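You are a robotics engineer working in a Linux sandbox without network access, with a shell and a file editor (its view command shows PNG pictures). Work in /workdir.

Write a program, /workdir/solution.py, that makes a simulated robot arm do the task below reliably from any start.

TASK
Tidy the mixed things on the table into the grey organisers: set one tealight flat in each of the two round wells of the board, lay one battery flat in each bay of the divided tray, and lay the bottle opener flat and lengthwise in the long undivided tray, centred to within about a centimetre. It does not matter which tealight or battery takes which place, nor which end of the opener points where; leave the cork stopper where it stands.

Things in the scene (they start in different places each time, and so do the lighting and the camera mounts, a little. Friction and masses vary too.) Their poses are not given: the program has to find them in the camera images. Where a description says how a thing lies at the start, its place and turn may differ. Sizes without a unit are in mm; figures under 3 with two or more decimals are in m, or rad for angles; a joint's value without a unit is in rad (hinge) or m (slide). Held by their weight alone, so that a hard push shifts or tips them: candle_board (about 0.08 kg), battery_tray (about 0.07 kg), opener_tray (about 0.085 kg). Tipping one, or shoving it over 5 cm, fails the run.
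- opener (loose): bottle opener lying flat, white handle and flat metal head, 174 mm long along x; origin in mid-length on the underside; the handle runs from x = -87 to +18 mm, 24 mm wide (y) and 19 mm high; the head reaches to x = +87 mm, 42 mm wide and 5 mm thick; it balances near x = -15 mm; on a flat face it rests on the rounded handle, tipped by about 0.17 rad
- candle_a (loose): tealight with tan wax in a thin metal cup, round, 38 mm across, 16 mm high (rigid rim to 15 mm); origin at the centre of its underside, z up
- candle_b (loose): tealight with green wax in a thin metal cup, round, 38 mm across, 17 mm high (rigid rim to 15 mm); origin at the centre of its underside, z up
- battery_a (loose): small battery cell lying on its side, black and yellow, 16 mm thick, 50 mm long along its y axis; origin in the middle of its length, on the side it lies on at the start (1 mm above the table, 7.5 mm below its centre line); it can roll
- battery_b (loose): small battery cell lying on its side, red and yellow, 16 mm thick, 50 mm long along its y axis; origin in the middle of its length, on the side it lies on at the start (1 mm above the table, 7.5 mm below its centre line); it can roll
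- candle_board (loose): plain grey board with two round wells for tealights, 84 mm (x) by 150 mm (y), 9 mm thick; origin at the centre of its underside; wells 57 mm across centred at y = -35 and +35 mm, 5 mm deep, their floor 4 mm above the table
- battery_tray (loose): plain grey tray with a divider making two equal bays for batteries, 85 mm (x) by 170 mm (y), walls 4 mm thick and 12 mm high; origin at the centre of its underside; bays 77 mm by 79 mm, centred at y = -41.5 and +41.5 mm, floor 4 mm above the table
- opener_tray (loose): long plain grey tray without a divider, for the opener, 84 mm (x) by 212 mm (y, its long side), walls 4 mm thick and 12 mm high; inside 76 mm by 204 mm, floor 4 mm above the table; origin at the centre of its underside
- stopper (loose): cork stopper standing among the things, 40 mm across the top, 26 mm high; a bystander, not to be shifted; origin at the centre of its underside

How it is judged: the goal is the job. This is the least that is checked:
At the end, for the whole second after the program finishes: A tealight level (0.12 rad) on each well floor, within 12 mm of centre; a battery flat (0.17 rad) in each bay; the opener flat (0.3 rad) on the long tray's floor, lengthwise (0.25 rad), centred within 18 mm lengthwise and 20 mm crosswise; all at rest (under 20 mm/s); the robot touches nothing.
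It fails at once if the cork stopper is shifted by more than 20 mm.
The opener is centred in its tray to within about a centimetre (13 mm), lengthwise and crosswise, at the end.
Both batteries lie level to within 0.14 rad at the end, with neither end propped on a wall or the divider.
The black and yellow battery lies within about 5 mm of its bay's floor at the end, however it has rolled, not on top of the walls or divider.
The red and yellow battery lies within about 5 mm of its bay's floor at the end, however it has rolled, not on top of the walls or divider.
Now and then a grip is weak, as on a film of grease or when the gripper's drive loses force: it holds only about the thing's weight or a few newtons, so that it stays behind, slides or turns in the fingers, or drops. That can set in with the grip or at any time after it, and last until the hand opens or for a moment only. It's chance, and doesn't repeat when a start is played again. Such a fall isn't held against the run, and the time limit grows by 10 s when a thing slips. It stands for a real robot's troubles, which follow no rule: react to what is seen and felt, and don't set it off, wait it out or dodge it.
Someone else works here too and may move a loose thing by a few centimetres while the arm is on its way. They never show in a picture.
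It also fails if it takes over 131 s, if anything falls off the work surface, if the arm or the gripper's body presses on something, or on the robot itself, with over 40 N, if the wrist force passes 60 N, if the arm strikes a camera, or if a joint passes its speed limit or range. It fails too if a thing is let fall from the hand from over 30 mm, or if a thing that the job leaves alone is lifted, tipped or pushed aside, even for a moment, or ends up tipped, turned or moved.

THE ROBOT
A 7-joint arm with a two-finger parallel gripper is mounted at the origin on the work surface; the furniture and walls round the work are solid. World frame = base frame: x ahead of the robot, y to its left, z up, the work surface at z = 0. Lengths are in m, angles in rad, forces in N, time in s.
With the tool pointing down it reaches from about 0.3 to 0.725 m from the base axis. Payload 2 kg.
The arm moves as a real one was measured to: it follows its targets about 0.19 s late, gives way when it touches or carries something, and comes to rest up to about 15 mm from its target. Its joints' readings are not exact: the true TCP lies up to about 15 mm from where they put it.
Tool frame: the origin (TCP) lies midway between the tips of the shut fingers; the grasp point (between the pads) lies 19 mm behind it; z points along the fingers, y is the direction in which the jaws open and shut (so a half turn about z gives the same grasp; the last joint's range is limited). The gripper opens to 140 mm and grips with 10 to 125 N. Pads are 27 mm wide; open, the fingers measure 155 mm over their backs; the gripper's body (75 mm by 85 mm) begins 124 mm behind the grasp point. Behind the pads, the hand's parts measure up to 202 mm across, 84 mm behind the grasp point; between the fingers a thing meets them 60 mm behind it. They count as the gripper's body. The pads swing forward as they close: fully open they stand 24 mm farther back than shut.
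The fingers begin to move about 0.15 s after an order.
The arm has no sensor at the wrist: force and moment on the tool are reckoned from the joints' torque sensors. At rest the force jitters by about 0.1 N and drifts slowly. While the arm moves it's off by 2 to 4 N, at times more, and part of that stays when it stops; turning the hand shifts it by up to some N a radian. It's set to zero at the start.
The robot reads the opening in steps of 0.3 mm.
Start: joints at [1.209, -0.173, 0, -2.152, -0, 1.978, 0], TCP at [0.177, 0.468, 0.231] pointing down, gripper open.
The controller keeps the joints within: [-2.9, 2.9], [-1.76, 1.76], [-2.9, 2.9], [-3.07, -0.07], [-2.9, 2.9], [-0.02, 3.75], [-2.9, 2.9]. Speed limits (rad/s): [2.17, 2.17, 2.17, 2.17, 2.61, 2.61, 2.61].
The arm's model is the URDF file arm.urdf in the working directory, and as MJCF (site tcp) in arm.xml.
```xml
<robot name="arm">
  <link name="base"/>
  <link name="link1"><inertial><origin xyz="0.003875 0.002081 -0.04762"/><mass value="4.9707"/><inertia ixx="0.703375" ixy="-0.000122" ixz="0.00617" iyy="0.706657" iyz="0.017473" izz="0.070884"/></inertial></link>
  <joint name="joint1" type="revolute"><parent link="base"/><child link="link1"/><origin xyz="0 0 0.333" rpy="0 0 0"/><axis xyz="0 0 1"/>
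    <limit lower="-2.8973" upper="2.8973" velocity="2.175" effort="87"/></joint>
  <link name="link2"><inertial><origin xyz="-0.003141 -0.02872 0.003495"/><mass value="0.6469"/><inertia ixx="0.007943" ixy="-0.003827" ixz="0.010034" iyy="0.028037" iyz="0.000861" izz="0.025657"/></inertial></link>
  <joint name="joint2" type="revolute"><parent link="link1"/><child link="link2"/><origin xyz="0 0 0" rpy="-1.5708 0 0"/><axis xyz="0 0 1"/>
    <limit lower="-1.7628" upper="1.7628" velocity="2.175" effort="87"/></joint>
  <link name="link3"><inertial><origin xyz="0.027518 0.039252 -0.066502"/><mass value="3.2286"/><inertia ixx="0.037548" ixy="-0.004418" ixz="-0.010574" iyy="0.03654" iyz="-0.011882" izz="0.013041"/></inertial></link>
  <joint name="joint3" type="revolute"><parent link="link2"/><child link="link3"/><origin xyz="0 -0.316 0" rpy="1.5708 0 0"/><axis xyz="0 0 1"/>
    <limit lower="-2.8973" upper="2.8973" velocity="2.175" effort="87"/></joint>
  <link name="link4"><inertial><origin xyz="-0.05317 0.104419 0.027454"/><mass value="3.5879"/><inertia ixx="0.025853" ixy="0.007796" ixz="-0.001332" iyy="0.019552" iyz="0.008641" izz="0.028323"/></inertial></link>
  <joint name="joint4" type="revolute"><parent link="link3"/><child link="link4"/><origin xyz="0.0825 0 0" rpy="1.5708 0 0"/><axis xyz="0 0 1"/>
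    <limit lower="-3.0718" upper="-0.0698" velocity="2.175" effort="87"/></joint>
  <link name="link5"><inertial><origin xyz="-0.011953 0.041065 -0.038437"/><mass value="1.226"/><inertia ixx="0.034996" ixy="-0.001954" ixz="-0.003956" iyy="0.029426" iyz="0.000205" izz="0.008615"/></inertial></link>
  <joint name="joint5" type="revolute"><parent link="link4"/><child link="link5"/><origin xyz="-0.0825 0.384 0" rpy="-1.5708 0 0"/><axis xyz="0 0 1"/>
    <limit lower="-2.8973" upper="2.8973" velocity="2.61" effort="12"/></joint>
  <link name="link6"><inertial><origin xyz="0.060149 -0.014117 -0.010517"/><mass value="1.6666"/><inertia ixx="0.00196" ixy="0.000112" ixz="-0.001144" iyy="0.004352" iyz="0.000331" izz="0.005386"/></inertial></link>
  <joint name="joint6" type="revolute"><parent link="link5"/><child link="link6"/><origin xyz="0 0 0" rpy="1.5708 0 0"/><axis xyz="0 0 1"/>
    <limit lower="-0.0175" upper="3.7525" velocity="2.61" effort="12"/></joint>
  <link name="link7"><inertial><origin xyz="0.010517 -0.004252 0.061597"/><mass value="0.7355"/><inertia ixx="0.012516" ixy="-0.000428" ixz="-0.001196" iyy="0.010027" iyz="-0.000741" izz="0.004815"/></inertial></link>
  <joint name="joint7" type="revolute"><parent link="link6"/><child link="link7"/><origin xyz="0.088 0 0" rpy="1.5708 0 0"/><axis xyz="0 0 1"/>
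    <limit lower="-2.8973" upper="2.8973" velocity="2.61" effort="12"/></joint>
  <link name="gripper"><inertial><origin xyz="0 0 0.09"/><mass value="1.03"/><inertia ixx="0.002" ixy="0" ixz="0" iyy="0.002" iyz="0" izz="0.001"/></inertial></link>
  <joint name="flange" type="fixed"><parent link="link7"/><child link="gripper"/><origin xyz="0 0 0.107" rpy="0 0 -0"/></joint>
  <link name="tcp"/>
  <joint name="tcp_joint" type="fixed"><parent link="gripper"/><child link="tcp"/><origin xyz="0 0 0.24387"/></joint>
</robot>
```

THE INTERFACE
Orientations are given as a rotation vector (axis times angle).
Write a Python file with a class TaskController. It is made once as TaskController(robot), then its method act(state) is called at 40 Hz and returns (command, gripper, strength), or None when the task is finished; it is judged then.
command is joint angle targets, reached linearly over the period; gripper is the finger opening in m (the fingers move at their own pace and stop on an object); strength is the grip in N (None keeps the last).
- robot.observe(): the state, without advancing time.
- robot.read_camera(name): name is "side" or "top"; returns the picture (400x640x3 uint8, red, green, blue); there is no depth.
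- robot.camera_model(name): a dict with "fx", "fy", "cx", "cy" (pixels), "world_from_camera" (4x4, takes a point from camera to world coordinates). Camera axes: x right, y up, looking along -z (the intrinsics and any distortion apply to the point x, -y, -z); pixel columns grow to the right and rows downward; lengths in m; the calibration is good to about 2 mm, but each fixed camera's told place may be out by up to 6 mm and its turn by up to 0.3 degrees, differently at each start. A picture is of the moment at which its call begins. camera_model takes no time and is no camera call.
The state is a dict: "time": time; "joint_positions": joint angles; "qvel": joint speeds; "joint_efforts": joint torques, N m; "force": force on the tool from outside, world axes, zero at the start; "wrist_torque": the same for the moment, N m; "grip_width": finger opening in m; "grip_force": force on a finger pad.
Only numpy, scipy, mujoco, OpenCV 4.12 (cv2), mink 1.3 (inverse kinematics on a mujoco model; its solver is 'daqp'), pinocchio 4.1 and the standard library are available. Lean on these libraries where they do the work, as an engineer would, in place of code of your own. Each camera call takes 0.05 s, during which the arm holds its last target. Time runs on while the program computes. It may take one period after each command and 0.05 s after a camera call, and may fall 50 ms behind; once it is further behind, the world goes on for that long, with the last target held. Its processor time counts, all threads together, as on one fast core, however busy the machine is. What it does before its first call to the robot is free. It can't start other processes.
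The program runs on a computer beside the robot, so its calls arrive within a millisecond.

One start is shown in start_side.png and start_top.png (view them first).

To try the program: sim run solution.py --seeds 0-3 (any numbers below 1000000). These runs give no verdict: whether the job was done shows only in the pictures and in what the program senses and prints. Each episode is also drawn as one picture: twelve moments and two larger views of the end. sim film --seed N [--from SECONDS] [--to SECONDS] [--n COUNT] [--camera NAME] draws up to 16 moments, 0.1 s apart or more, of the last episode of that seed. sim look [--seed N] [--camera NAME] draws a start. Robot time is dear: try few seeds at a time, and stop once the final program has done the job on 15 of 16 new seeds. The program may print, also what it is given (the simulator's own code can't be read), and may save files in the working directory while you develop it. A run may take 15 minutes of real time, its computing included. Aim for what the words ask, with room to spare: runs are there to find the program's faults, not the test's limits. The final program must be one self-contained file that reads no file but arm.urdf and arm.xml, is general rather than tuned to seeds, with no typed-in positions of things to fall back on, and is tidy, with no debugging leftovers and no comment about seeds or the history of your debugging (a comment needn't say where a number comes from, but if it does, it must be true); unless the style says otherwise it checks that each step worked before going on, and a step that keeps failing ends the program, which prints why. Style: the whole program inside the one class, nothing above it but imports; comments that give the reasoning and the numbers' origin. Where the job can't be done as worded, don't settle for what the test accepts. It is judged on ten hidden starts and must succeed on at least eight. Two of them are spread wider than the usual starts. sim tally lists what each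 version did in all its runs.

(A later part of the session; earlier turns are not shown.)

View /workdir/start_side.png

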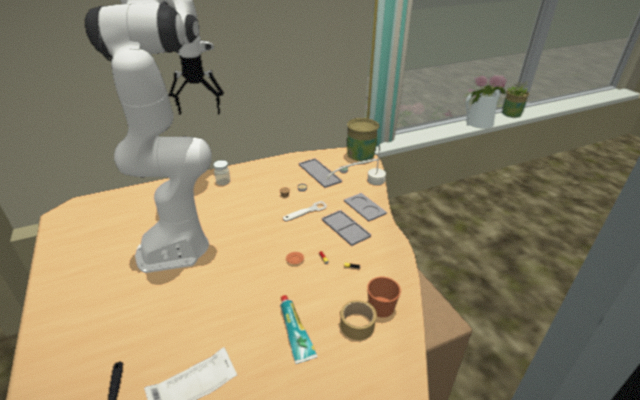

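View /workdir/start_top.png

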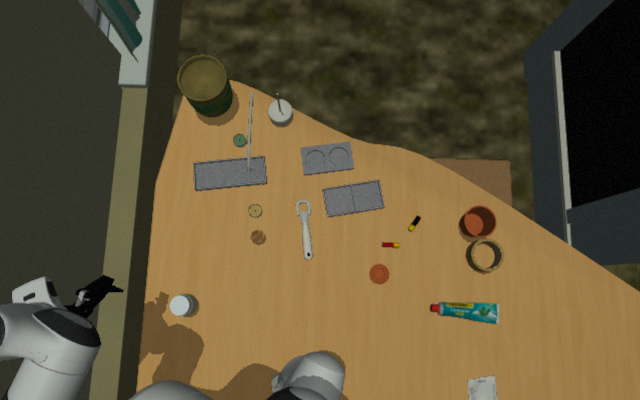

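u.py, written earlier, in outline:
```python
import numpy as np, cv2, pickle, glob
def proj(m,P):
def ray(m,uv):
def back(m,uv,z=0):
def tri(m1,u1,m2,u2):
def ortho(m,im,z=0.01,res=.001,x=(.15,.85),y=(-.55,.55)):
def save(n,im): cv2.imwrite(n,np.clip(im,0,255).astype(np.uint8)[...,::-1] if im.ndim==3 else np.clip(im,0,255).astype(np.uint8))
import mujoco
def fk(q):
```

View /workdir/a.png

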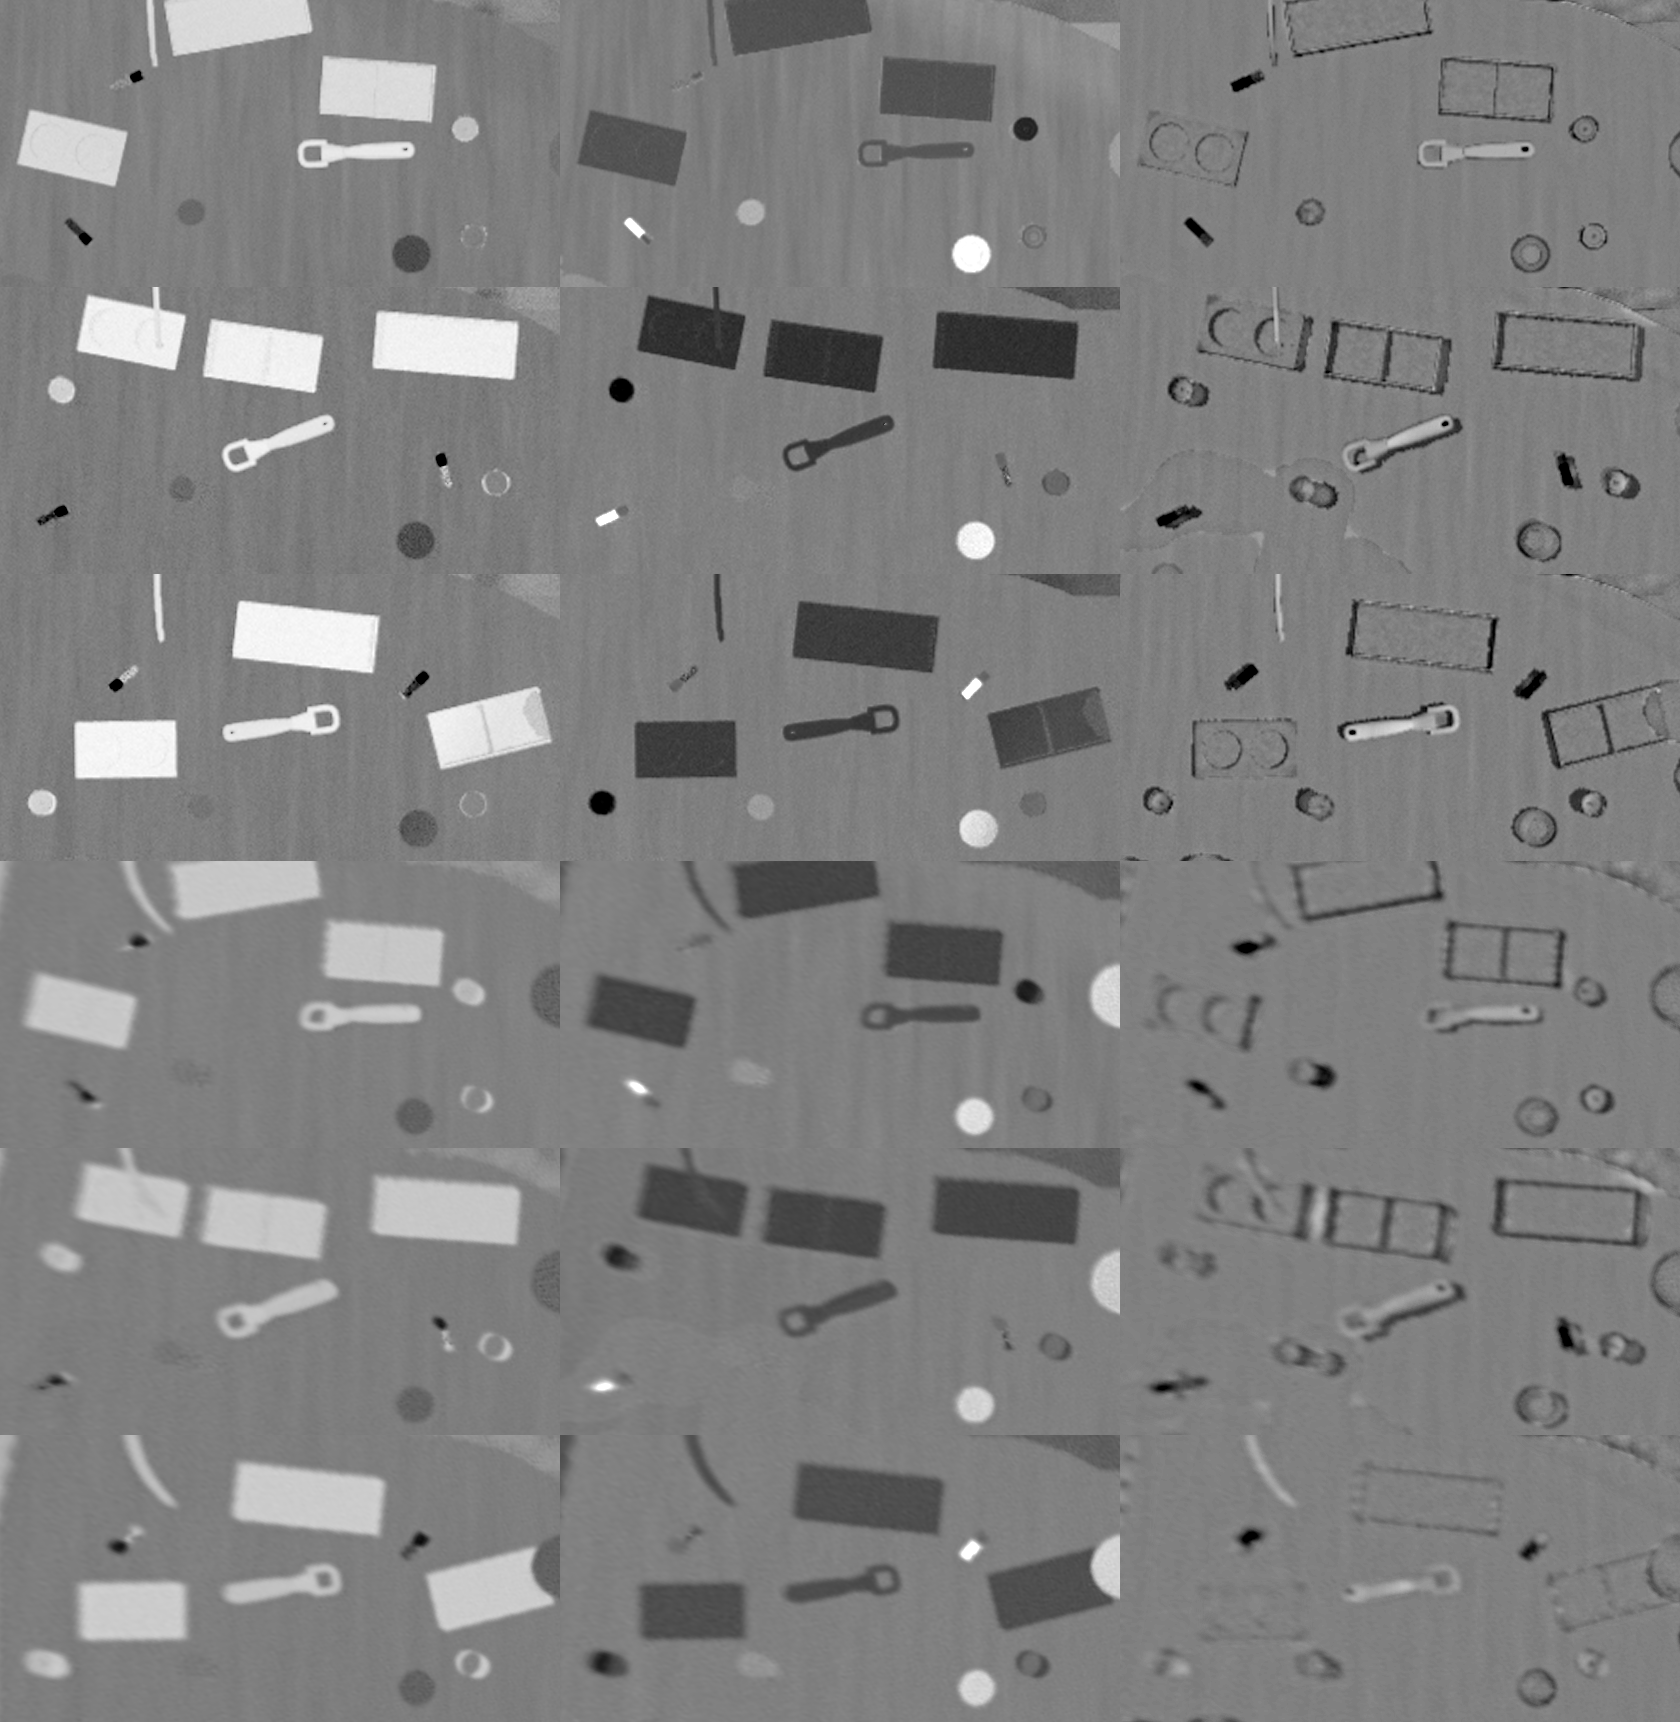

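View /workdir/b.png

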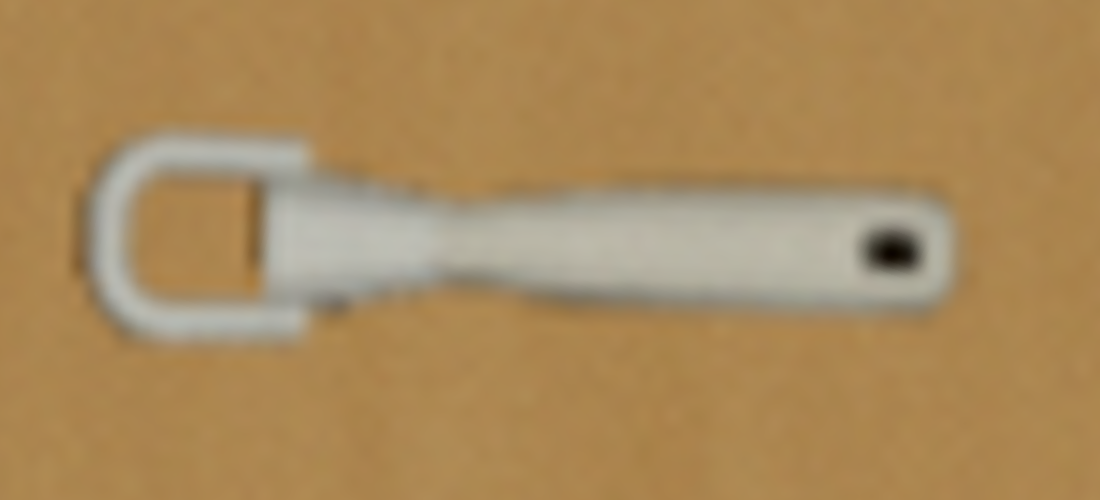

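```bash
cd /workdir; cat > solution.py <<'E'
from collections import deque
from types import SimpleNamespace

import cv2
import mink
import mujoco
import numpy as np
from scipy import fft
from scipy.spatial.transform import Rotation


class TaskController:
    """Puts two batteries, two tealights and a bottle opener into their organisers.

    The top camera finds the things, but the arm hides the fingers from it; the side camera
    sees the fingers, but not how far away they are. Cameras and joint readings are each out by
    more than a tealight's 9.5 mm of play in its well, so one Kalman filter estimates all these
    errors from things seen by both cameras, the hand's silhouette and touches of the table.

    The job is a generator that yields once per control period. Lengths are in m, except in
    the shape models, which are in mm. A pose on the table is (x, y, heading of the long axis).
    """

    class Setback(Exception):
        """A step went wrong in a way that a fresh look and another try may cure."""

    class GiveUp(Exception):
        """The job cannot be finished."""

    # ---- The job (sizes from the task's description) ----
    # Organisers: length, width, height. Longest first, as a short one also fits into a long one.
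    ORGANISERS = {"opener_tray": (0.212, 0.084, 0.012),
                  "battery_tray": (0.170, 0.085, 0.012),
                  "candle_board": (0.150, 0.084, 0.009)}
    FLOOR = 0.004
    # slots: places along the organiser. width, height: of the part that is gripped.
    # grip_at: place of the grip along the thing; the opener is held where it balances.
    # tips: height of the fingertips above the thing's underside. The fingers do not fit into
    # a 5 mm deep well beside a tealight, so they hold it high enough to clear the board.
    KINDS = {
        "battery": SimpleNamespace(home="battery_tray", slots=(-0.0415, 0.0415),
                                   width=0.016, height=0.017, grip_at=0.0, tips=0.0025),
        "candle": SimpleNamespace(home="candle_board", slots=(-0.035, 0.035),
                                  width=0.038, height=0.017, grip_at=0.0, tips=0.006),
        "opener": SimpleNamespace(home="opener_tray", slots=(0.0,),
                                  width=0.024, height=0.019, grip_at=-0.015, tips=0.0025)}
    # Batteries go first, so that they have stopped rolling by the end.
    ITEMS = ("battery_a", "battery_b", "candle_a", "candle_b", "opener")
    TIME_LIMIT = 131.0
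    TIME_PER_TRY = 17.0     # one pick and place, and withdrawing afterwards
    TRIES = 5               # per thing

    # ---- Motion ----
    DT = 0.025
    GRIP = 25.0             # N; ample for things this light, and gentle on a thin cup
    HOVER = 0.055           # a carried thing clears the 26 mm stopper, yet cannot fall far
    HIGH = 0.105            # clears the pots and the jar, which stand about 75 mm high
    REACH = (0.27, 0.76)
    # Joint and flange stiffness and damping of the arm's own controller, its joint friction and
    # its gravity error: rounded from a regression on recorded motion.
    JOINT_K = np.array([40.0, 30, 50, 25, 35, 25, 10])
    JOINT_D = np.array([4.8, 6.2, 5.8, 4.8, 3.2, 2.4, 1.05])
    FLANGE_K = np.repeat([400.0, 15.0], 3)
    FLANGE_D = np.repeat([37.0, 2.0], 3)
    FRICTION = np.array([0.65, 0.85, 0.5, 0.68, 0.68, 0.5, 0.32])
    SAG = np.array([0, 0.85, 0, -0.5, 0, -0.09, 0])

    # ---- Vision ----
    # Pictures are resampled onto the table plane: rows along x, columns along y.
    CELL = 0.0025           # a little finer than a pixel of the top camera
    CORNER = np.array([0.14, -0.56])
    GRID = np.array([272, 448])
    MATCH = 0.5             # least similarity (1 is perfect) at which a thing counts as seen

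    def __init__(self, robot):
        cv2.setNumThreads(1)
        self.robot = robot
        self.model = mujoco.MjModel.from_xml_path("arm.xml")
        self.model.opt.gravity[:] = 0       # the arm carries its own weight
        self.data = mujoco.MjData(self.model)
        self.ik = mink.Configuration(self.model)
        self.tcp_task = mink.FrameTask("tcp", "site", position_cost=1.0, orientation_cost=0.5)
        # Joint 3 stays at zero, which keeps the elbow upright.
        self.elbow_task = mink.PostureTask(self.model, cost=[0, 0, 0.05, 0, 0, 0, 0])

        # Errors of the 7 joint readings, then of each camera's place and turn. The spreads
        # follow from the stated bounds: 15 mm at the TCP, 6 mm and 0.3 degrees per camera.
        self.errors = np.zeros(19)
        self.covariance = np.diag(np.square([0.005] * 7 + ([0.004] * 3 + [0.003] * 3) * 2))
        self.cameras = {name: robot.camera_model(name) for name in ("top", "side")}
        self.table_colour = {}
        self.overview = None        # latest top picture with the arm out of the way
        self.poses = {}

        self.state = robot.observe()
        self.reference = deque([np.array(self.state["joint_positions"])] * 9, maxlen=9)
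        self.start = self._tcp(self.reference[-1])[0]
        self.integral = np.zeros(7)
        self.opening = 0.06
        self.job = self._run()

    def act(self, state):
        self.state = state
        try:
            self.reference.append(next(self.job))
        except StopIteration:
            return None
        return self._command(), self.opening, self.GRIP

    # ------------------------------------------------------------------ the job

    def _run(self):
        try:
            yield from self._tidy()
            print("Done: all five things were seen in their places.")
        except self.GiveUp as reason:
            print(f"Giving up: {reason}.")

    def _tidy(self):
        self._survey()
        self._align_cameras()
        tries = dict.fromkeys(self.ITEMS, 0)
        while pending := self._pending():
            name = pending[0]
            if tries[name] == self.TRIES:
                raise self.GiveUp(f"{name} is not in its place after {self.TRIES} tries")
            if self.state["time"] + self.TIME_PER_TRY > self.TIME_LIMIT:
                raise self.GiveUp(f"no time is left for {', '.join(pending)}")
            tries[name] += 1
            try:
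                yield from self._pick(name)
                yield from self._place(name)
                if self._pending():
                    continue
            except self.Setback as reason:
                print(f"{self.state['time']:.1f} s, {name}: {reason}; looking again.")
            # After a setback, and when all seems done, beliefs are checked from above.
            yield from self._withdraw()
            self._survey()

    def _kind(self, name):
        return self.KINDS[name.split("_")[0]]

    def _pending(self):
        """The things that do not have a slot to themselves."""
        slots = [(self._kind(name).home, self._slot_of(name)) for name in self.ITEMS]
        return [name for i, name in enumerate(self.ITEMS)
                if slots[i][1] is None or slots[i] in slots[:i]]

    def _slot_of(self, name):
        """The slot in which a thing lies properly, or None."""
        kind = self._kind(name)
        along, across, turn = self._relative(self.poses[name], self.poses[kind.home])
        slot = min(kind.slots, key=lambda s: abs(along - s))
        off = np.abs([along - slot, across])
        axis = np.abs(self._direction(turn))
        if name == "opener":        # well inside the centimetre that is asked for
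            good = off.max() < 0.008 and axis[1] < 0.13
        elif "candle" in name:      # 9.5 mm of play, less 2 mm for the measurement
            good = np.hypot(*off) < 0.0075
        else:                       # it may have rolled up to a wall, but no end lies on one
            good = np.all(off + 0.025 * axis + 0.006 * axis[::-1] < [0.0395, 0.0385])
        return slot if good else None

    def _pick(self, name):
        kind = self._kind(name)
        yield from self._approach(name)
        xy, yaw, self.opening = self._plan_grasp(name)
        support = self._support(self.poses[name])
        grip_z = support + kind.tips - self._setback(kind.width)
        table_z = -self._setback(self.opening)
        doubt = 0.002 + 2.5 * self._height_doubt()

        # The last look is taken as late as can be, with the fingertips just above the thing.
        yield from self._move(xy, support + table_z + kind.height + doubt + 0.004, yaw)
        yield from self._settle()
        if self._glance(name) == "moved":
            raise self.Setback("it was moved from under the hand")
        if support:
            # In an organiser the fingers may come down on its rim, and grip from there.
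            yield from self._feel_down(xy, grip_z, yaw)
        else:
            if not (yield from self._feel_down(xy, table_z - doubt - 0.005, yaw)):
                raise self.Setback("the fingers did not meet the table")
            if not self._learn_from_touch():
                raise self.Setback("a finger came down on something")
        yield from self._move(xy, max(grip_z, self._here()[2]), yaw)
        yield from self._settle()

        yield from self._fingers(0.0)
        self._check_grip(name, "the fingers missed it")
        yield from self._move(xy, self._carry_height(name), yaw, speed=0.15)
        self._check_grip(name, "it slipped out on lifting")

    def _approach(self, name):
        """Hover over a thing, making sure that it is still there on arrival."""
        for attempt in range(3):
            xy, yaw, self.opening = self._plan_grasp(name)
            yield from self._travel(xy, self.HOVER, yaw)
            yield from self._settle()
            verdict = self._glance(name)
            # A pot can hide it from the side camera: then a second look from above must do.
            if verdict == "there" or (verdict == "unseen" and attempt > 0):
                return
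            yield from self._withdraw()
            self._survey()
        raise self.Setback("it does not stay where it was seen")

    def _place(self, name):
        kind = self._kind(name)
        height = self._carry_height(name)
        rest_z = self.FLOOR + kind.tips - self._setback(kind.width)
        slot = self._free_slot(name)
        # The thing's long axis lies along the tool's x axis, one way or the other.
        grip_at = kind.grip_at * np.sign(np.cos(self._here()[3] - self.poses[name][2]))

        def goal():
            home = self.poses[kind.home]
            centre = home[:2] + slot * self._direction(home[2])
            heading = self._nearest_yaw(home[2], centre)
            return centre + grip_at * self._direction(heading), heading

        xy, yaw = goal()
        # Carried slowly, so that a battery that slips out does not roll off the table.
        yield from self._move(xy, height, yaw, speed=0.4)
        yield from self._settle()
        self._check_grip(name, "it dropped on the way")
        self._glance(kind.home)

        # Stop just above the 12 mm walls, and follow the organiser if it has been moved.
        xy, yaw = goal()
        touched = yield from self._feel_down(xy, rest_z + 0.016, yaw, speed=0.06)
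        if not touched:
            yield from self._settle()
            if self._glance(kind.home) == "moved":
                yield from self._move(xy, self.HOVER, yaw)
            xy, yaw = goal()
            yield from self._move(xy, self._here()[2], yaw)
            touched = yield from self._feel_down(xy, rest_z - 0.012, yaw)
        self._check_grip(name, "it dropped on the way down")
        error = self._here()[2] - rest_z

        # 6 mm a side frees the thing and keeps the fingers off the walls.
        yield from self._wait(0.1)
        yield from self._fingers(self.state["grip_width"] + 0.012)
        yield from self._move(self._here()[:2], max(self.HOVER, self._here()[2]), yaw, speed=0.15)
        self.poses[name] = np.r_[xy - grip_at * self._direction(yaw), yaw + np.pi * (grip_at > 0)]
        if not touched or abs(error) > 0.004:
            raise self.Setback(f"it came to rest {1000 * error:+.0f} mm from the floor's height")

    def _carry_height(self, name):
        """The opener sticks out 10 cm from the fingers, so it has to pass over the pots."""
        return self.HIGH if name == "opener" else self.HOVER

    def _check_grip(self, name, complaint):
        if abs(self.state["grip_width"] - self._kind(name).width) > 0.007:
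            raise self.Setback(complaint)

    def _free_slot(self, name):
        """The slot farthest from other things in the organiser, else the farther to reach."""
        kind = self._kind(name)
        home = self.poses[kind.home]

        def merit(slot):
            xy = home[:2] + slot * self._direction(home[2])
            room = min(np.linalg.norm(self.poses[n][:2] - xy) for n in self.ITEMS if n != name)
            return min(room, 0.06), np.linalg.norm(xy - self.poses[name][:2])

        return max(kind.slots, key=merit)

    def _support(self, pose):
        """Height of the surface under a thing: an organiser's floor or the table."""
        for name, size in self.ORGANISERS.items():
            if np.all(np.abs(self._relative(pose, self.poses[name])[:2]) < np.divide(size[:2], 2)):
                return self.FLOOR
        return 0.0

    def _plan_grasp(self, name):
        """Place, yaw and opening that leave the fingers most room on both their sides."""
        kind, pose = self._kind(name), self.poses[name]
        xy = pose[:2] + kind.grip_at * self._direction(pose[2])
        if not self.REACH[0] < np.linalg.norm(xy) < self.REACH[1]:
            raise self.GiveUp(f"{name} lies out of reach")
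        room = self._free_room(name)
        heading, turns = pose[2], [0.0]
        if "candle" in name:        # any yaw will do: best if the side camera sees between the fingers
            sight = xy - self._camera("side")[1][:2]
            heading, turns = np.arctan2(sight[1], sight[0]), np.radians(np.arange(-90, 90, 10))

        def merit(option):
            turn, gap = option
            back = kind.width / 2 + gap + 0.0075
            corners = [(x, side * y, 0) for x in (-0.0135, 0, 0.0135)
                       for y in (back - 0.0075, back) for side in (-1, 1)]
            cells = self._cell(self._placed(np.array(corners), (*xy, heading + turn))[:, :2])
            return min(room[tuple(cells.T)].min(), gap) - 0.002 * abs(turn)

        turn, gap = max(((t, g) for t in turns for g in (0.005, 0.007, 0.010, 0.013)), key=merit)
        return xy, self._nearest_yaw(heading + turn, xy), kind.width + 2 * gap

    def _free_room(self, name):
        """Map of the distance to anything that the fingers must miss when they take a thing."""
        view = self._view("top", self.overview)
        whole = (np.zeros(2, int), self.GRID)
        taken = np.linalg.norm(view.features[..., :2], axis=2) > 0.25       # clutter
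        outlines = {n: self._draw(view, n, pose, *whole)[1] > 0.4 for n, pose in self.poses.items()}
        for n, pose in self.surveyed.items():       # known things count where they are now
            taken &= ~self._grow(self._draw(view, n, pose, *whole)[1] > 0.1, 0.008)
        for n, outline in outlines.items():
            if n in self.ORGANISERS:                # fingers may go inside, but not onto the rim
                taken |= outline & self._grow(~outline, 0.005)
            elif n != name:
                taken |= outline
        return self.CELL * cv2.distanceTransform((~taken).astype(np.uint8), cv2.DIST_L2, 5)

    def _nearest_yaw(self, yaw, xy):
        """Of the yaws half a turn apart, the nearest that keeps joint 7 well inside its range."""
        bearing, now = np.arctan2(xy[1], xy[0]), self._here()[3]
        options = bearing + (yaw - bearing) % np.pi - np.array([0, np.pi])
        return min(options[np.abs(options - bearing) < 2.5], key=lambda y: abs(y - now))

    def _withdraw(self):
        """Leave the top camera's view, to the start pose or its mirror image."""
        x, y, z, yaw = self._here()
        if self.opening == 0 and self.state["grip_width"] > 0.003:
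            # Something is held askew: it is set down, not let fall.
            if z > 0.02:
                yield from self._feel_down((x, y), -0.005, yaw, speed=0.04)
            yield from self._fingers(self.state["grip_width"] + 0.014)
        yield from self._move((x, y), max(z, self.HIGH), yaw)
        xy = self.start[:2] * [1, 1 if y > 0 else -1]
        yaw += np.arctan2(xy[1], xy[0]) - np.arctan2(y, x)
        yield from self._move(xy, self.start[2], yaw)
        yield from self._wait(0.25)

    # ------------------------------------------------------------------ motion

    def _tcp(self, readings, errors=None):
        """True place and rotation of the tool for some joint readings."""
        self.data.qpos[:] = readings + (self.errors if errors is None else errors)[:7]
        mujoco.mj_kinematics(self.model, self.data)
        site = self.data.site("tcp")
        return site.xpos.copy(), site.xmat.reshape(3, 3).copy()

    def _here(self):
        """The tool's reference (x, y, z, yaw), the yaw unwrapped to agree with joints 1 and 7."""
        joints = self.reference[-1]
        place, rotation = self._tcp(joints)
        rough = joints[0] - joints[6]
        yaw = np.arctan2(rotation[1, 0], rotation[0, 0])
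        return np.r_[place, np.unwrap([rough, yaw])[1]]

    def _path(self, xy, z, yaw, shares):
        """Joint references for the given shares of the way, along an arc round the base."""
        def polar(x, y, *rest):
            return np.array([np.hypot(x, y), np.arctan2(y, x), *rest])

        def down(angle):
            return mink.SO3.from_rpy_radians(np.pi, 0.0, angle)

        begin, end = polar(*self._here()), polar(*xy, z, yaw)
        joints = self.reference[-1]
        # Contact or a new calibration leaves a small tilt, which is taken out gradually.
        tilt = (down(begin[3]).inverse() @ mink.SO3.from_matrix(self._tcp(joints)[1])).log()
        self.ik.update(joints + self.errors[:7])
        for share in shares:
            radius, bearing, height, angle = begin + share * (end - begin)
            self.elbow_task.set_target((1 - share) * joints + self.errors[:7])
            self.tcp_task.set_target(mink.SE3.from_rotation_and_translation(
                down(angle) @ mink.SO3.exp((1 - share) * tilt),
                np.r_[radius * self._direction(bearing), height]))
            for _ in range(2):
                step = mink.solve_ik(self.ik, [self.tcp_task, self.elbow_task], 1.0, "daqp", 1e-6)
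                self.ik.integrate_inplace(step, 1.0)
            yield self.ik.q - self.errors[:7]

    def _move(self, xy, z, yaw, speed=0.7):
        """Minimum-jerk move, whose top speed is 1.875 times its mean."""
        here = self._here()
        distance = np.linalg.norm(np.r_[xy, z] - here[:3])
        swing = np.arctan2(xy[1], xy[0]) - np.arctan2(here[1], here[0])
        twist = swing - (yaw - here[3])
        # Joints 1 and 7 stay under two thirds of their speed limits; the root bounds acceleration.
        duration = max(1.875 * max(distance / speed, abs(swing) / 1.35, abs(twist) / 1.6),
                       2.0 * np.sqrt(distance), 0.8 * np.sqrt(abs(twist)), 0.2)
        u = np.linspace(0, 1, int(duration / self.DT) + 2)[1:]
        yield from self._path(xy, z, yaw, u ** 3 * (10 - 15 * u + 6 * u ** 2))

    def _travel(self, xy, z, yaw):
        """Coming in from the side, stay above the clutter until over the goal."""
        if self._here()[2] > self.HIGH:
            yield from self._move(xy, self.HIGH, yaw)
        yield from self._move(xy, z, yaw)

    def _feel_down(self, xy, z, yaw, speed=0.025):
        """Go down at an even pace until something is touched; tells whether it was."""
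        steps = int(abs(self._here()[2] - z) / (speed * self.DT)) + 1
        pace = np.convolve(np.ones(steps), np.hanning(10))
        forces = [self.state["force"][2]] * 4
        for joints in self._path(xy, z, yaw, np.cumsum(pace) / pace.sum()):
            yield joints
            forces.append(self.state["force"][2])
            # In motion the reading wanders by up to 4 N, so a touch is a quick rise beyond that.
            if forces[-1] > min(np.median(forces[-16:-3]) + 5.5, forces[0] + 11.0):
                self.reference.extend([np.array(self.state["joint_positions"])] * 9)
                return True
        return False

    def _wait(self, seconds):
        for _ in range(round(seconds / self.DT)):
            yield self.reference[-1]

    def _settle(self):
        """Wait for the arm to arrive within a millimetre, but for no more than 0.7 s."""
        yield from self._wait(0.2)
        for _ in range(20):
            miss = self._tcp(self.state["joint_positions"])[0] - self._here()[:3]
            if np.linalg.norm(miss) < 0.001:
                return
            yield self.reference[-1]

    def _fingers(self, opening):
        """Order an opening and wait until the fingers have stopped."""
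        self.opening = opening
        yield from self._wait(0.25)
        for _ in range(10):
            before = self.state["grip_width"]
            yield from self._wait(0.1)
            if abs(self.state["grip_width"] - before) < 0.0004:
                return

    def _command(self):
        """Joint targets that make the soft, lagging arm follow the reference.

        The arm acts as a spring towards its target, so the target is set off by the torque
        that inertia, damping and friction will take. About four periods of plain delay remain;
        feedback against the reference of that age removes the rest of the error.
        """
        model, data, ref = self.model, self.data, self.reference
        speed = (ref[-1] - ref[-3]) / (2 * self.DT)
        data.qpos[:], data.qvel[:] = ref[-2], speed
        mujoco.mj_forward(model, data)
        data.qacc[:] = (ref[-1] - 2 * ref[-2] + ref[-3]) / self.DT ** 2
        torque, jacobian = np.zeros(7), np.zeros((6, 7))
        mujoco.mj_rne(model, data, 1, torque)
        mujoco.mj_jacBody(model, data, jacobian[:3], jacobian[3:], model.body("gripper").id)
        stiffness = np.diag(self.JOINT_K) + jacobian.T * self.FLANGE_K @ jacobian
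        damping = np.diag(self.JOINT_D) + jacobian.T * self.FLANGE_D @ jacobian
        torque += damping @ speed + self.FRICTION * np.tanh(speed / 0.01) + self.SAG

        error = ref[-5] - self.state["joint_positions"]
        if np.abs(ref[-1] - ref[0]).max() < 0.03:       # integrate only when slow or at rest
            self.integral += 3.0 * self.DT * np.clip(error, -0.01, 0.01)
            self.integral = np.clip(self.integral, -0.03, 0.03)
        else:
            self.integral *= 0.95
        target = ref[-2] + np.linalg.solve(stiffness, torque) + 0.7 * error + self.integral
        return np.clip(target, model.jnt_range[:, 0] + 0.02, model.jnt_range[:, 1] - 0.02)

    # ------------------------------------------------------------------ calibration

    def _camera(self, name, errors=None):
        """A camera's corrected 3x4 projection matrix, and its place."""
        told = self.cameras[name]
        errors = self.errors if errors is None else errors
        shift, turn = errors[7:].reshape(2, 2, 3)[int(name == "side")]
        frame = np.asarray(told["world_from_camera"])
        place = frame[:3, 3] + shift
        axes = Rotation.from_rotvec(turn).as_matrix() @ frame[:3, :3] * [1, -1, -1]
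        lens = np.array([[told["fx"], 0, told["cx"]], [0, told["fy"], told["cy"]], [0, 0, 1]])
        return lens @ axes.T @ np.c_[np.eye(3), -place], place

    def _project(self, name, points, errors=None):
        matrix = self._camera(name, errors)[0]
        image = points @ matrix[:, :3].T + matrix[:, 3]
        return image[..., :2] / image[..., 2:]

    def _unproject(self, name, pixel, z, errors=None):
        matrix, place = self._camera(name, errors)
        ray = np.linalg.solve(matrix[:, :3], np.r_[pixel, 1])
        return place + ray * (z - place[2]) / ray[2]

    def _learn(self, residual, noise):
        """Kalman update towards residual(errors) = 0; refuses what is over 4 sigma out."""
        value = residual(self.errors)
        slope = np.array([residual(self.errors + 1e-5 * e) - value for e in np.eye(19)]).T / 1e-5
        weight = np.linalg.inv(slope @ self.covariance @ slope.T + noise ** 2 * np.eye(len(value)))
        if value @ weight @ value > 16:
            return False
        gain = self.covariance @ slope.T @ weight
        old, self.errors = self.errors, self.errors - gain @ value
        self.covariance = self.covariance - gain @ slope @ self.covariance
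        # What is known of a thing is its place in the picture, so it moves with the camera.
        for pose in (*self.poses.values(), *self.surveyed.values()):
            pose[:2] = self._unproject("top", self._project("top", np.r_[pose[:2], 0], old), 0)[:2]
        return True

    def _align_cameras(self):
        """Tie the two cameras together through the things that both see clearly."""
        picture = self._picture("side", frames=2)
        for name in (*self.ORGANISERS, *self.ITEMS):
            view = self._view("side", picture)
            pose = self.poses[name]
            seen, score = self._find(view, name, pose, radius=0.04, turns=[0.0])
            if score > 0.7:
                above = self._project("top", np.r_[pose[:2], 0.01])
                beside = self._project("side", np.r_[seen[:2], 0.01])
                self._learn(lambda e: self._project("side", self._unproject("top", above, 0.01, e), e)
                            - beside, noise=0.2 if name in self.ORGANISERS else 0.4)

    def _learn_from_touch(self):
        """The lowest corner of the fingertips is on the table; False if it cannot be."""
        joints, width = self.state["joint_positions"], self.state["grip_width"]

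        def lowest(errors):
            place, rotation = self._tcp(joints, errors)
            corner = np.abs(rotation[2, :2]) @ [0.0135, width / 2 + 0.0075]
            return place[2:] + self._setback(width) - corner

        return self._learn(lowest, noise=0.0008)

    def _height_doubt(self):
        """Standard deviation of the tool's height."""
        joints = self.reference[-1]
        slope = np.array([self._tcp(joints + 1e-5 * e)[0][2] for e in np.eye(7)])
        slope = (slope - self._tcp(joints)[0][2]) / 1e-5
        return np.sqrt(slope @ self.covariance[:7, :7] @ slope)

    def _learn_from_hand(self, picture):
        """Match the black hand's silhouette in a side picture, to a fraction of a pixel."""
        def middle(errors):
            origin, axes = self._tcp(picture.joints, errors)
            return self._project("side", origin - 0.07 * axes[:, 2], errors)

        size = 80
        expected = middle(self.errors)
        corner = np.round(expected) - size // 2
        grey = cv2.getRectSubPix(picture.rgb.mean(axis=2), (size, size),
                                 tuple(corner + (size - 1) / 2))
        parts = [self._project("side", part) - corner for part in self._hand(picture)]
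        # Only the fingers' linkage is compared: above it the hand has grey parts.
        place, rotation = self._tcp(picture.joints)
        top = max(0, int(self._project("side", place - 0.14 * rotation[:, 2])[1] - corner[1]))

        def silhouette(offset):
            return self._paint([(part + offset, 255) for part in parts], (size, size), 0.7, fine=6)

        def smear(image):
            return cv2.GaussianBlur(image, (0, 0), 1.2) + 1e-3 * cv2.GaussianBlur(image, (0, 0), 6)

        black = np.percentile(grey, 3)
        dark = np.clip(1 - (grey - black) / 60, 0, 1).astype(np.float32)
        match = cv2.matchTemplate(dark, silhouette(0)[9:-9, 9:-9], cv2.TM_CCOEFF_NORMED)
        _, score, _, best = cv2.minMaxLoc(match)
        if score < 0.6:
            return
        shift = np.array(best) - 9.0
        for _ in range(4):
            cover = silhouette(shift)
            clear = (cv2.dilate(cover, np.ones((3, 3))) < 0.12).astype(np.float32)
            contrast = smear(grey * clear) / (smear(clear) + 1e-12) - black
            misfit = (grey - black - (1 - cover) * contrast)[top:].ravel()
            slope = np.array([((silhouette(shift - e / 2) - silhouette(shift + e / 2))
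                               * contrast)[top:].ravel() for e in np.eye(2)])
            weighted = slope / (1 + (misfit / 40) ** 2)
            shift += np.linalg.lstsq(weighted @ slope.T, weighted @ misfit)[0]
        self._learn(lambda errors: middle(errors) - expected - shift, noise=0.3)

    # ------------------------------------------------------------------ vision

    def _survey(self):
        """Find everything from above, with the arm out of the way."""
        self.overview = self._picture("top", frames=2)
        view = self._view("top", self.overview)
        for name in (*self.ORGANISERS, *self.ITEMS, "stopper"):
            pose, score = None, 0.0
            if name in self.poses:
                pose, score = self._find(view, name, self.poses[name], radius=0.015, turns=[0.0])
            if score < (0.9 if name in self.ORGANISERS else 0.75):
                pose, score = max((pose, score), self._find(view, name), key=lambda f: f[1])
            if score > self.MATCH:
                self.poses[name] = pose
            elif name != "stopper":     # that one only has to be kept clear of
                raise self.GiveUp(f"{name} cannot be found")
        self.surveyed = {name: pose.copy() for name, pose in self.poses.items()}

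    def _glance(self, name):
        """Look from the side at the hand, and at whether a thing is 'there', 'moved' or 'unseen'."""
        picture = self._picture("side")
        self._learn_from_hand(picture)
        view, pose = self._view("side", picture), self.poses[name]
        turns = [0.0] if "candle" in name else [-0.3, -0.15, 0.0, 0.15, 0.3]
        seen, score = self._find(view, name, pose, radius=0.07, turns=turns)
        if score < (0.7 if name in self.ORGANISERS else self.MATCH):
            return "unseen"
        if np.linalg.norm(seen[:2] - pose[:2]) < (0.005 if name in self.ORGANISERS else 0.008):
            return "there"
        self.poses[name] = seen
        return "moved"

    def _picture(self, camera, frames=1):
        state = self.robot.observe()
        rgb = np.mean([self.robot.read_camera(camera) for _ in range(frames)], 0, dtype=np.float32)
        return SimpleNamespace(rgb=rgb, joints=np.array(state["joint_positions"]),
                               width=state["grip_width"])

    def _view(self, camera, picture):
        """A picture's features on the table plane, and where the robot does not hide them."""
        matrix, eye = self._camera(camera)
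        plane = [[0, self.CELL, self.CORNER[0]], [self.CELL, 0, self.CORNER[1]], [0, 0, 0], [0, 0, 1]]
        rgb = cv2.warpPerspective(picture.rgb, matrix @ plane, self.GRID[::-1].tolist(),
                                  flags=cv2.INTER_LINEAR | cv2.WARP_INVERSE_MAP)
        # Most of the nearer half is bare table, which serves as the white balance. Its
        # saturation (log red/blue is about 0.75 from above) evens out the cameras' contrast.
        if camera not in self.table_colour:
            self.table_colour[camera] = np.median(rgb[50:150, 80:-80], axis=(0, 1))
        table = self.table_colour[camera]
        features = self._features(rgb / table) * (0.75 / np.log(table[0] / table[2]))
        # Brightness counts only against its surroundings' median, which removes large shadows.
        level = np.clip(features[..., 2] * 150 + 170, 0, 255).astype(np.uint8)
        features[..., 2] -= (cv2.medianBlur(level, 25) - np.float32(169.5)) / 150

        view = SimpleNamespace(eye=eye, features=features, blur=0.8 if camera == "top" else 1.5)
        robot = [(self._on_plane(view, part), 255) for part in self._hand(picture) + self._arm(picture)]
        view.visible = ~self._grow(self._paint(robot, self.GRID, 0.5, fine=1) > 0.5, 0.005)
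        return view

    @staticmethod
    def _features(rgb):
        """Blueness, redness and brightness, all zero on bare table. As log ratios the first two
        ignore shadows; brightness does not, and so gets half the weight."""
        logs = np.log((rgb + np.float32(0.15)) / np.float32(1.15))     # the offset calms dark noise
        return cv2.transform(logs, np.array([[-0.5, -0.5, 1], [1.5, -1.5, 0], [1 / 6] * 3]))

    def _find(self, view, name, near=None, radius=None, turns=None):
        """A thing's best pose, near a given one or else anywhere, and its similarity."""
        if near is None:
            # Steps of heading that move the thing's ends by a few mm; organisers have no front.
            count = 1 if "candle" in name or name == "stopper" else 60 if name == "opener" else 20
            turns = np.arange(count) / count * np.pi * (1 if name in self.ORGANISERS else 2)
            near = np.r_[self.CORNER + self.CELL * self.GRID / 2, 0]
            window = np.zeros(2, int), self.GRID
        else:
            window = self._window(name, near, radius)
        return self._refine(view, name, self._search(view, name, near, turns, *window))

    def _window(self, name, pose, radius=0.0):
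        """First cell and size of the part of the grid round a thing."""
        half = max(np.linalg.norm(part[:, :2], axis=1).max() for part, _ in self._shape(name))
        half += radius + 0.035      # seen from the side, a thing's top lies well behind its foot
        first = self._cell(pose[:2] - half)
        return first, self._cell(pose[:2] + half) + 1 - first

    def _scene(self, view, name, first, size):
        """For a window: the features that the organisers leave unexplained, the organisers'
        own features, and the weight of each cell."""
        cut = np.s_[first[0]:first[0] + size[0], first[1]:first[1] + size[1]]
        features, weight = view.features[cut].copy(), view.visible[cut].copy()
        behind = np.zeros_like(features)
        for other in self.ORGANISERS:
            if other != name and other in self.poses:
                cover = self._draw(view, other, self.poses[other], first, size)[1]
                inside = (cover > 0.9) & weight & (features[..., 0] > 0.3)
                if inside.any():
                    behind[..., :2] += cover[..., None] * np.median(features[inside], axis=0)[:2]
        rest = features - behind
        if name in self.ORGANISERS:     # their brightness says little: it changes with the light
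            rest[..., 2] = 0
        elif name != "opener":
            # Long grey things, such as the rod that arches over the table, would drown a faint
            # thing beneath them, so they are left out.
            blue, red, bright = np.moveaxis(rest, 2, 0)
            grey = ((blue > 0.3) & (red > -1.1 * blue) & (bright > -0.15)).astype(np.uint8)
            _, labels, stats, _ = cv2.connectedComponentsWithStats(grey)
            long = stats[:, 2:4].max(axis=1) * self.CELL > 0.07
            weight &= ~self._grow(long[labels] & (labels > 0), 0.0025)
        return rest, behind, weight.astype(np.float32)

    def _search(self, view, name, near, turns, first, size):
        """The pose of best similarity in a window, to the nearest cell and heading.

        A thing changes the features by change = drawn - cover * behind. The similarity
        2 <rest, change> / (|rest|^2 + |change|^2) expands into correlations, done by FFT.
        """
        rest, behind, weight = self._scene(view, name, first, size)
        corner, extent = self._window(name, near)
        anchor = self._cell(near[:2]) - corner
        padded = [fft.next_fast_len(int(n), real=True) for n in size + extent // 2 + 1]

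        def spectra(*layers):
            return fft.rfft2(np.moveaxis(np.dstack(layers), 2, 0), padded)

        def correlation(spectrum):
            return np.roll(fft.irfft2(spectrum, padded), anchor, (0, 1))[:size[0], :size[1]]

        def dot(a, b):
            return np.einsum("ijk,ijk->ij", a, b)

        w = weight[..., None]
        common = spectra(w * rest, -weight * dot(rest, behind))
        energy = spectra(weight * dot(rest, rest), weight, -2 * w * behind, weight * dot(behind, behind))
        best, pose = -np.inf, None
        for turn in turns:
            drawn, cover = self._draw(view, name, near + [0, 0, turn], corner, extent)
            shared = common * spectra(drawn, cover).conj()
            total = energy * spectra(self._surround(name, cover), dot(drawn, drawn),
                                     drawn * cover[..., None], cover ** 2).conj()
            # The constant keeps cells where little can be seen from scoring.
            score = 2 * correlation(shared.sum(0)) / (correlation(total.sum(0)) + 0.1 * np.sum(drawn ** 2))
            cell = np.unravel_index(score.argmax(), score.shape)
            if score[cell] > best:
                best, pose = score[cell], near + np.r_[(first + cell - corner - anchor) * self.CELL, turn]
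        return pose

    def _refine(self, view, name, pose):
        """Robust Gauss-Newton fit of the drawn thing to the picture; gives pose and similarity."""
        window = self._window(name, pose)
        rest, behind, weight = self._scene(view, name, *window)

        def change(at):
            drawn, cover = self._draw(view, name, at, *window)
            return drawn - cover[..., None] * behind

        near = weight * self._surround(name, self._draw(view, name, pose, *window)[1]) > 0
        steps = np.diag([0.00125, 0.00125, 0.06 if name in ("battery_a", "battery_b") else 0.015])
        if "candle_" in name and name not in self.ORGANISERS or name == "stopper":
            steps = steps[:2]
        seen = rest[near]
        for iteration in range(6):
            model = change(pose)[near]
            if iteration % 3 == 0:
                slopes = [(change(pose + s) - change(pose - s))[near] / 2 for s in steps]
            # Each feature's contrast is fitted along with the pose, as it depends on the light.
            gains = np.clip((seen * model).sum(0) / ((model ** 2).sum(0) + 1e-6), 0.5, 2)
            misfit = seen - gains * model
            trust = 1 / np.sqrt(1 + (misfit ** 2).sum(1, keepdims=True) / 0.2 ** 2)
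            system = np.array([(trust * gains * slope).ravel() for slope in slopes]).T
            pose = pose + np.clip(np.linalg.lstsq(system, (trust * misfit).ravel())[0], -3, 3) @ steps
        whole = change(pose)
        model = whole[near]
        if np.sum(model ** 2) <= 0.35 * np.sum(whole ** 2):     # too much of it is hidden
            return pose, 0.0
        return pose, 2 * np.sum(seen * model) / (np.sum(seen ** 2) + np.sum(model ** 2))

    def _surround(self, name, cover):
        """A thing with a margin; wide enough for organisers to be told apart by their length."""
        return self._grow(cover > 0.3, 0.015 if name in self.ORGANISERS else 0.0075).astype(np.float32)

    def _draw(self, view, name, pose, first, size):
        """The features of a thing on bare table, and how much of each cell it covers."""
        organiser = name in self.ORGANISERS
        lift = [0, 0, 0.0 if organiser else self._support(pose)]
        layers = [(self._on_plane(view, self._placed(part, pose) + lift) - first[::-1],
                   (0, 0, 0, 0) if colour is None else (*colour, 255))
                  for part, colour in self._shape(name)]
        image = self._paint(layers, (*size, 4), view.blur, fine=4 if size.max() < 140 else 1)
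        cover = image[..., 3]
        features = self._features(image[..., :3] * np.float32(2.55) + (1 - cover[..., None]))
        if organiser:
            features[..., 2] = 0
        return features, cover

    @staticmethod
    def _paint(layers, shape, blur, fine):
        """Paint the convex hulls of sets of (column, row) points, oversampled, then blur."""
        canvas = np.zeros((shape[0] * fine, shape[1] * fine, *shape[2:]), np.uint8)
        for points, colour in layers:
            fixed = np.round(((points + 0.5) * fine - 0.5) * 16).astype(np.int32)
            cv2.fillConvexPoly(canvas, cv2.convexHull(fixed), colour, cv2.LINE_8, 4)
        image = cv2.resize(canvas, (int(shape[1]), int(shape[0])), interpolation=cv2.INTER_AREA)
        return cv2.GaussianBlur(image.astype(np.float32) / 255, (0, 0), blur)

    # ------------------------------------------------------------------ shapes

    @classmethod
    def _shape(cls, name):
        """A thing as convex parts in painting order, long axis along x, with their colours.

        Colours are red, green and blue in per cent of the table's; None is a hole. They, and
        the details that the description does not give, were read off the top camera's pictures.
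        """
        angles = np.arange(20) * np.pi / 10
        circle = np.c_[np.cos(angles), np.sin(angles)]

        def disc(radius, *heights, x=0):
            return np.array([(x + a, b, z) for a, b in radius * circle for z in heights]) / 1000

        def rod(*sections, z):      # each section is (x, half width, half height)
            return np.array([(x, a * w, z + b * h) for x, w, h in sections for a, b in circle]) / 1000

        def slab(outline, *heights):        # the outline is a list of (x, half width)
            return np.array([(x, s * w, z) for x, w in outline for s in (-1, 1) for z in heights]) / 1000

        if name in cls.ORGANISERS:
            length, width, height = 1000 * np.array(cls.ORGANISERS[name])
            outline = [(-length / 2, width / 2), (length / 2, width / 2)]
            return [(slab(outline, 0, height), (45, 58, 95)), (slab(outline, height), (70, 90, 148))]
        if name == "opener":
            metal = (105, 135, 215)
            return [(slab([(43, 21), (74, 21), (83, 15), (87, 6)], 3, 7), metal),
                    (slab([(52, 12), (74, 12), (78, 5)], 6), None),
                    (slab([(16, 7), (45, 14), (51, 13)], 4, 9), metal),
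                    (rod((-87, 7, 5), (-80, 12, 9), (-20, 12, 9), (17, 7, 5), z=9.5), (110, 138, 205)),
                    (disc(4, 17, x=-74), (15, 15, 20))]
        if name == "stopper":
            return [(np.r_[disc(17, 0), disc(20, 26)], (82, 73, 70))]
        if "candle" in name:
            wax = (93, 102, 102) if name == "candle_a" else (52, 88, 108)
            return [(disc(19, 0, 15), (52, 65, 100)), (disc(17, 15), wax)]
        body = (10, 11, 14) if name == "battery_a" else (75, 12, 14)
        return [(rod((-25, 7.5, 7.5), (8, 7.5, 7.5), z=8.5), body),
                (rod((8, 7.5, 7.5), (24, 7.5, 7.5), z=8.5), (98, 105, 18))]

    @staticmethod
    def _setback(width):
        """How far the fingertips stand behind the TCP. They swing on 100 mm links, which gives
        the stated 24 mm when fully open."""
        return np.sqrt(0.1 ** 2 - 0.005 ** 2) - np.sqrt(0.1 ** 2 - (width / 2 - 0.005) ** 2)

    def _hand(self, picture):
        """The hand as convex parts in the world; the sizes were fitted to side pictures."""
        def bar(a, b, thickness):
            normal = (b - a)[::-1] * [1, -1] / np.linalg.norm(b - a) * thickness / 2
            return [a + normal, a - normal, b + normal, b - normal]

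        # Outlines are (outwards, backwards) from the TCP, each with its half depth.
        tip = 1000 * np.array([picture.width / 2, self._setback(picture.width)])
        link = np.array([5 - tip[0], 99.9 - tip[1]]) / 100
        inner, outer = tip + [7.1, 69], tip + [24.5, 74]
        outlines = [(tip + [(1.5, 0), (6, 0), (1.5, 65), (6, 65)], 12.5),
                    (tip + [(6, 35), (11.3, 35), (6, 71), (11.3, 71)], 6.5),
                    (bar(inner, inner + 100 * link, 9.1), 11.5),
                    (bar(outer, outer + 77 * link + 19.6 * link[::-1] * [1, -1], 8.5), 13),
                    (bar(inner, outer, 9.8), 7.5),
                    ([(0, 146), (16, 146), (38, 172), (38, 220), (0, 220)], 17)]
        place, rotation = self._tcp(picture.joints)
        return [place + np.array([(x, side * y, -z) for y, z in outline for x in (-depth, depth)])
                @ rotation.T / 1000 for outline, depth in outlines for side in (-1, 1)]

    def _arm(self, picture):
        """Generous boxes round the arm's links, to tell what they hide."""
        self._tcp(picture.joints)
        joints = [self.data.body(link).xpos for link in ("link2", "link4", "link6", "link7", "gripper")]
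        cube = 0.055 * np.array([(x, y, z) for x in (-1, 1) for y in (-1, 1) for z in (-1, 1)])
        return [np.r_[a + cube, b + cube] for a, b in zip(joints, joints[1:])]

    # ------------------------------------------------------------------ plane geometry

    @staticmethod
    def _direction(angle):
        return np.array([np.cos(angle), np.sin(angle)])

    @staticmethod
    def _placed(points, pose):
        c, s = np.cos(pose[2]), np.sin(pose[2])
        return points @ [[c, s, 0], [-s, c, 0], [0, 0, 1]] + [pose[0], pose[1], 0]

    @classmethod
    def _relative(cls, pose, frame):
        return cls._placed(pose - frame, (0, 0, -frame[2]))

    def _cell(self, xy):
        return np.clip(np.round((xy - self.CORNER) / self.CELL).astype(int), 0, self.GRID - 1)

    def _on_plane(self, view, points):
        """The (column, row) in the grid at which a camera sees points of the world."""
        rays = points - view.eye
        xy = view.eye[:2] + rays[:, :2] * view.eye[2] / np.maximum(-rays[:, 2:], 0.05)
        return ((xy - self.CORNER) / self.CELL)[:, ::-1]

    def _grow(self, mask, distance):
        size = 2 * round(distance / self.CELL) + 1
        kernel = cv2.getStructuringElement(cv2.MORPH_ELLIPSE, (size, size))
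        return cv2.dilate(mask.astype(np.uint8), kernel) > 0
E
python3 - <<'E'
s=open('/workdir/solution.py').read()
s=s.replace('''    ITEMS = ("battery_a", "battery_b", "candle_a", "candle_b", "opener")
''','''    ITEMS = (*BATTERIES, *CANDLES, "opener")
''').replace('''    # Batteries go first''','''    BATTERIES = ("battery_a", "battery_b")
    CANDLES = ("candle_a", "candle_b")
    ROUND = (*CANDLES, "stopper")
    # Batteries go first''')
s=s.replace('"candle_" in name and name not in self.ORGANISERS or name == "stopper"','name in self.ROUND').replace('"candle" in name or name == "stopper"','name in self.ROUND')
s=s.replace('''        if "candle" in name:
            wax''','''        if name in cls.CANDLES:
            wax''').replace('"candle" in name','name in self.CANDLES')
s=s.replace("        self.poses = {}\n","        self.surveyed = {}          # the poses found in that picture\n        self.poses = {}             # the poses believed now\n")
s=s.replace("    @classmethod\n    def _shape","    @classmethod\n    @cache\n    def _shape").replace("from types","from functools import cache\nfrom types")
open('/workdir/solution.py','w').write(s)
E
cat > vtest.py <<'E'
from u import *
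import sys,time,solution
from multiprocessing import Pool
class R:
    def __init__(s,d):s.d=d;s.i=0
    def observe(s):return s.d['st']
    def camera_model(s,n):return s.d[n+'_m']
    def read_camera(s,n):s.i+=1;return s.d[n][s.i%2]
def go(i):
    d=pickle.load(open('data/s%d.pkl'%i,'rb'));c=solution.TaskController(R(d));c.MATCH=-1
    t=time.process_time();c._survey();t1=time.process_time();c._align_cameras();t2=time.process_time()
    v=c._view('top',c.overview);sv=c._view('side',c._picture('side'));o='%2d %.2f %.2f'%(i,t1-t,t2-t1);o2=' '*12;E=[]
    im=ortho(d['top_m'],d['top'][0],res=.0022)
    for n,p in c.poses.items():
        sc=c._refine(v,n,p)[1];ps,ss=c._find(sv,n,p,.07,[0.]);E.append((ps-p)[:2]*1e3)
        vis=v.visible;v.visible=vis&~c._grow(c._draw(v,n,p,np.zeros(2,int),c.GRID)[1]>.1,.005);s2=c._find(v,n)[1];v.visible=vis
        o+=' | %.2f (%.2f)    '%(sc,s2);o2+=' | %.2f %4.1f %4.1f '%(ss,*E[-1])
        P=back(d['top_m'],c._project('top',np.r_[p[:2],.01]),.01);a=np.array([(.55-P[1])/.0022,(.85-P[0])/.0022])
        cv2.line(im,a.astype(int),(a-12*np.array([np.sin(p[2]),np.cos(p[2])])).astype(int),(0,0,255));cv2.putText(im,n[0]+n[-1],(a+8).astype(int),0,.4,(255,255,255))
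    t=time.process_time();c._plan_grasp('candle_a');t1=time.process_time();c._glance('opener_tray');o2+=' %.2f %.2f'%(t1-t,time.process_time()-t1)
    return o+'\n'+o2,im,E
r=Pool(4).map(go,range(24))
for a in r:print(a[0])
print(np.median([a[2] for a in r],0).T)
ims=[a[1] for a in r];save('a.png',np.vstack([np.hstack(ims[i:i+4]) for i in range(0,24,4)]))
E
OMP_NUM_THREADS=1 python3 vtest.py
```

```text
multiprocessing.pool.RemoteTraceback: 
"""
Traceback (most recent call last):
  File "/workdir/vtest.py", line 20, in go
    t=time.process_time();c._plan_grasp('candle_a');t1=time.process_time();c._glance('opener_tray');o2+=' %.2f %.2f'%(t1-t,time.process_time()-t1)
                          ~~~~~~~~~~~~~^^^^^^^^^^^^
  File "/workdir/solution.py", line 288, in _plan_grasp
    raise self.GiveUp(f"{name} lies out of reach")
solution.TaskController.GiveUp: candle_a lies out of reach
"""

The above exception was the direct cause of the following exception:

Traceback (most recent call last):
  File "/workdir/vtest.py", line 22, in <module>
    r=Pool(4).map(go,range(24))
solution.TaskController.GiveUp: candle_a lies out of reach
```

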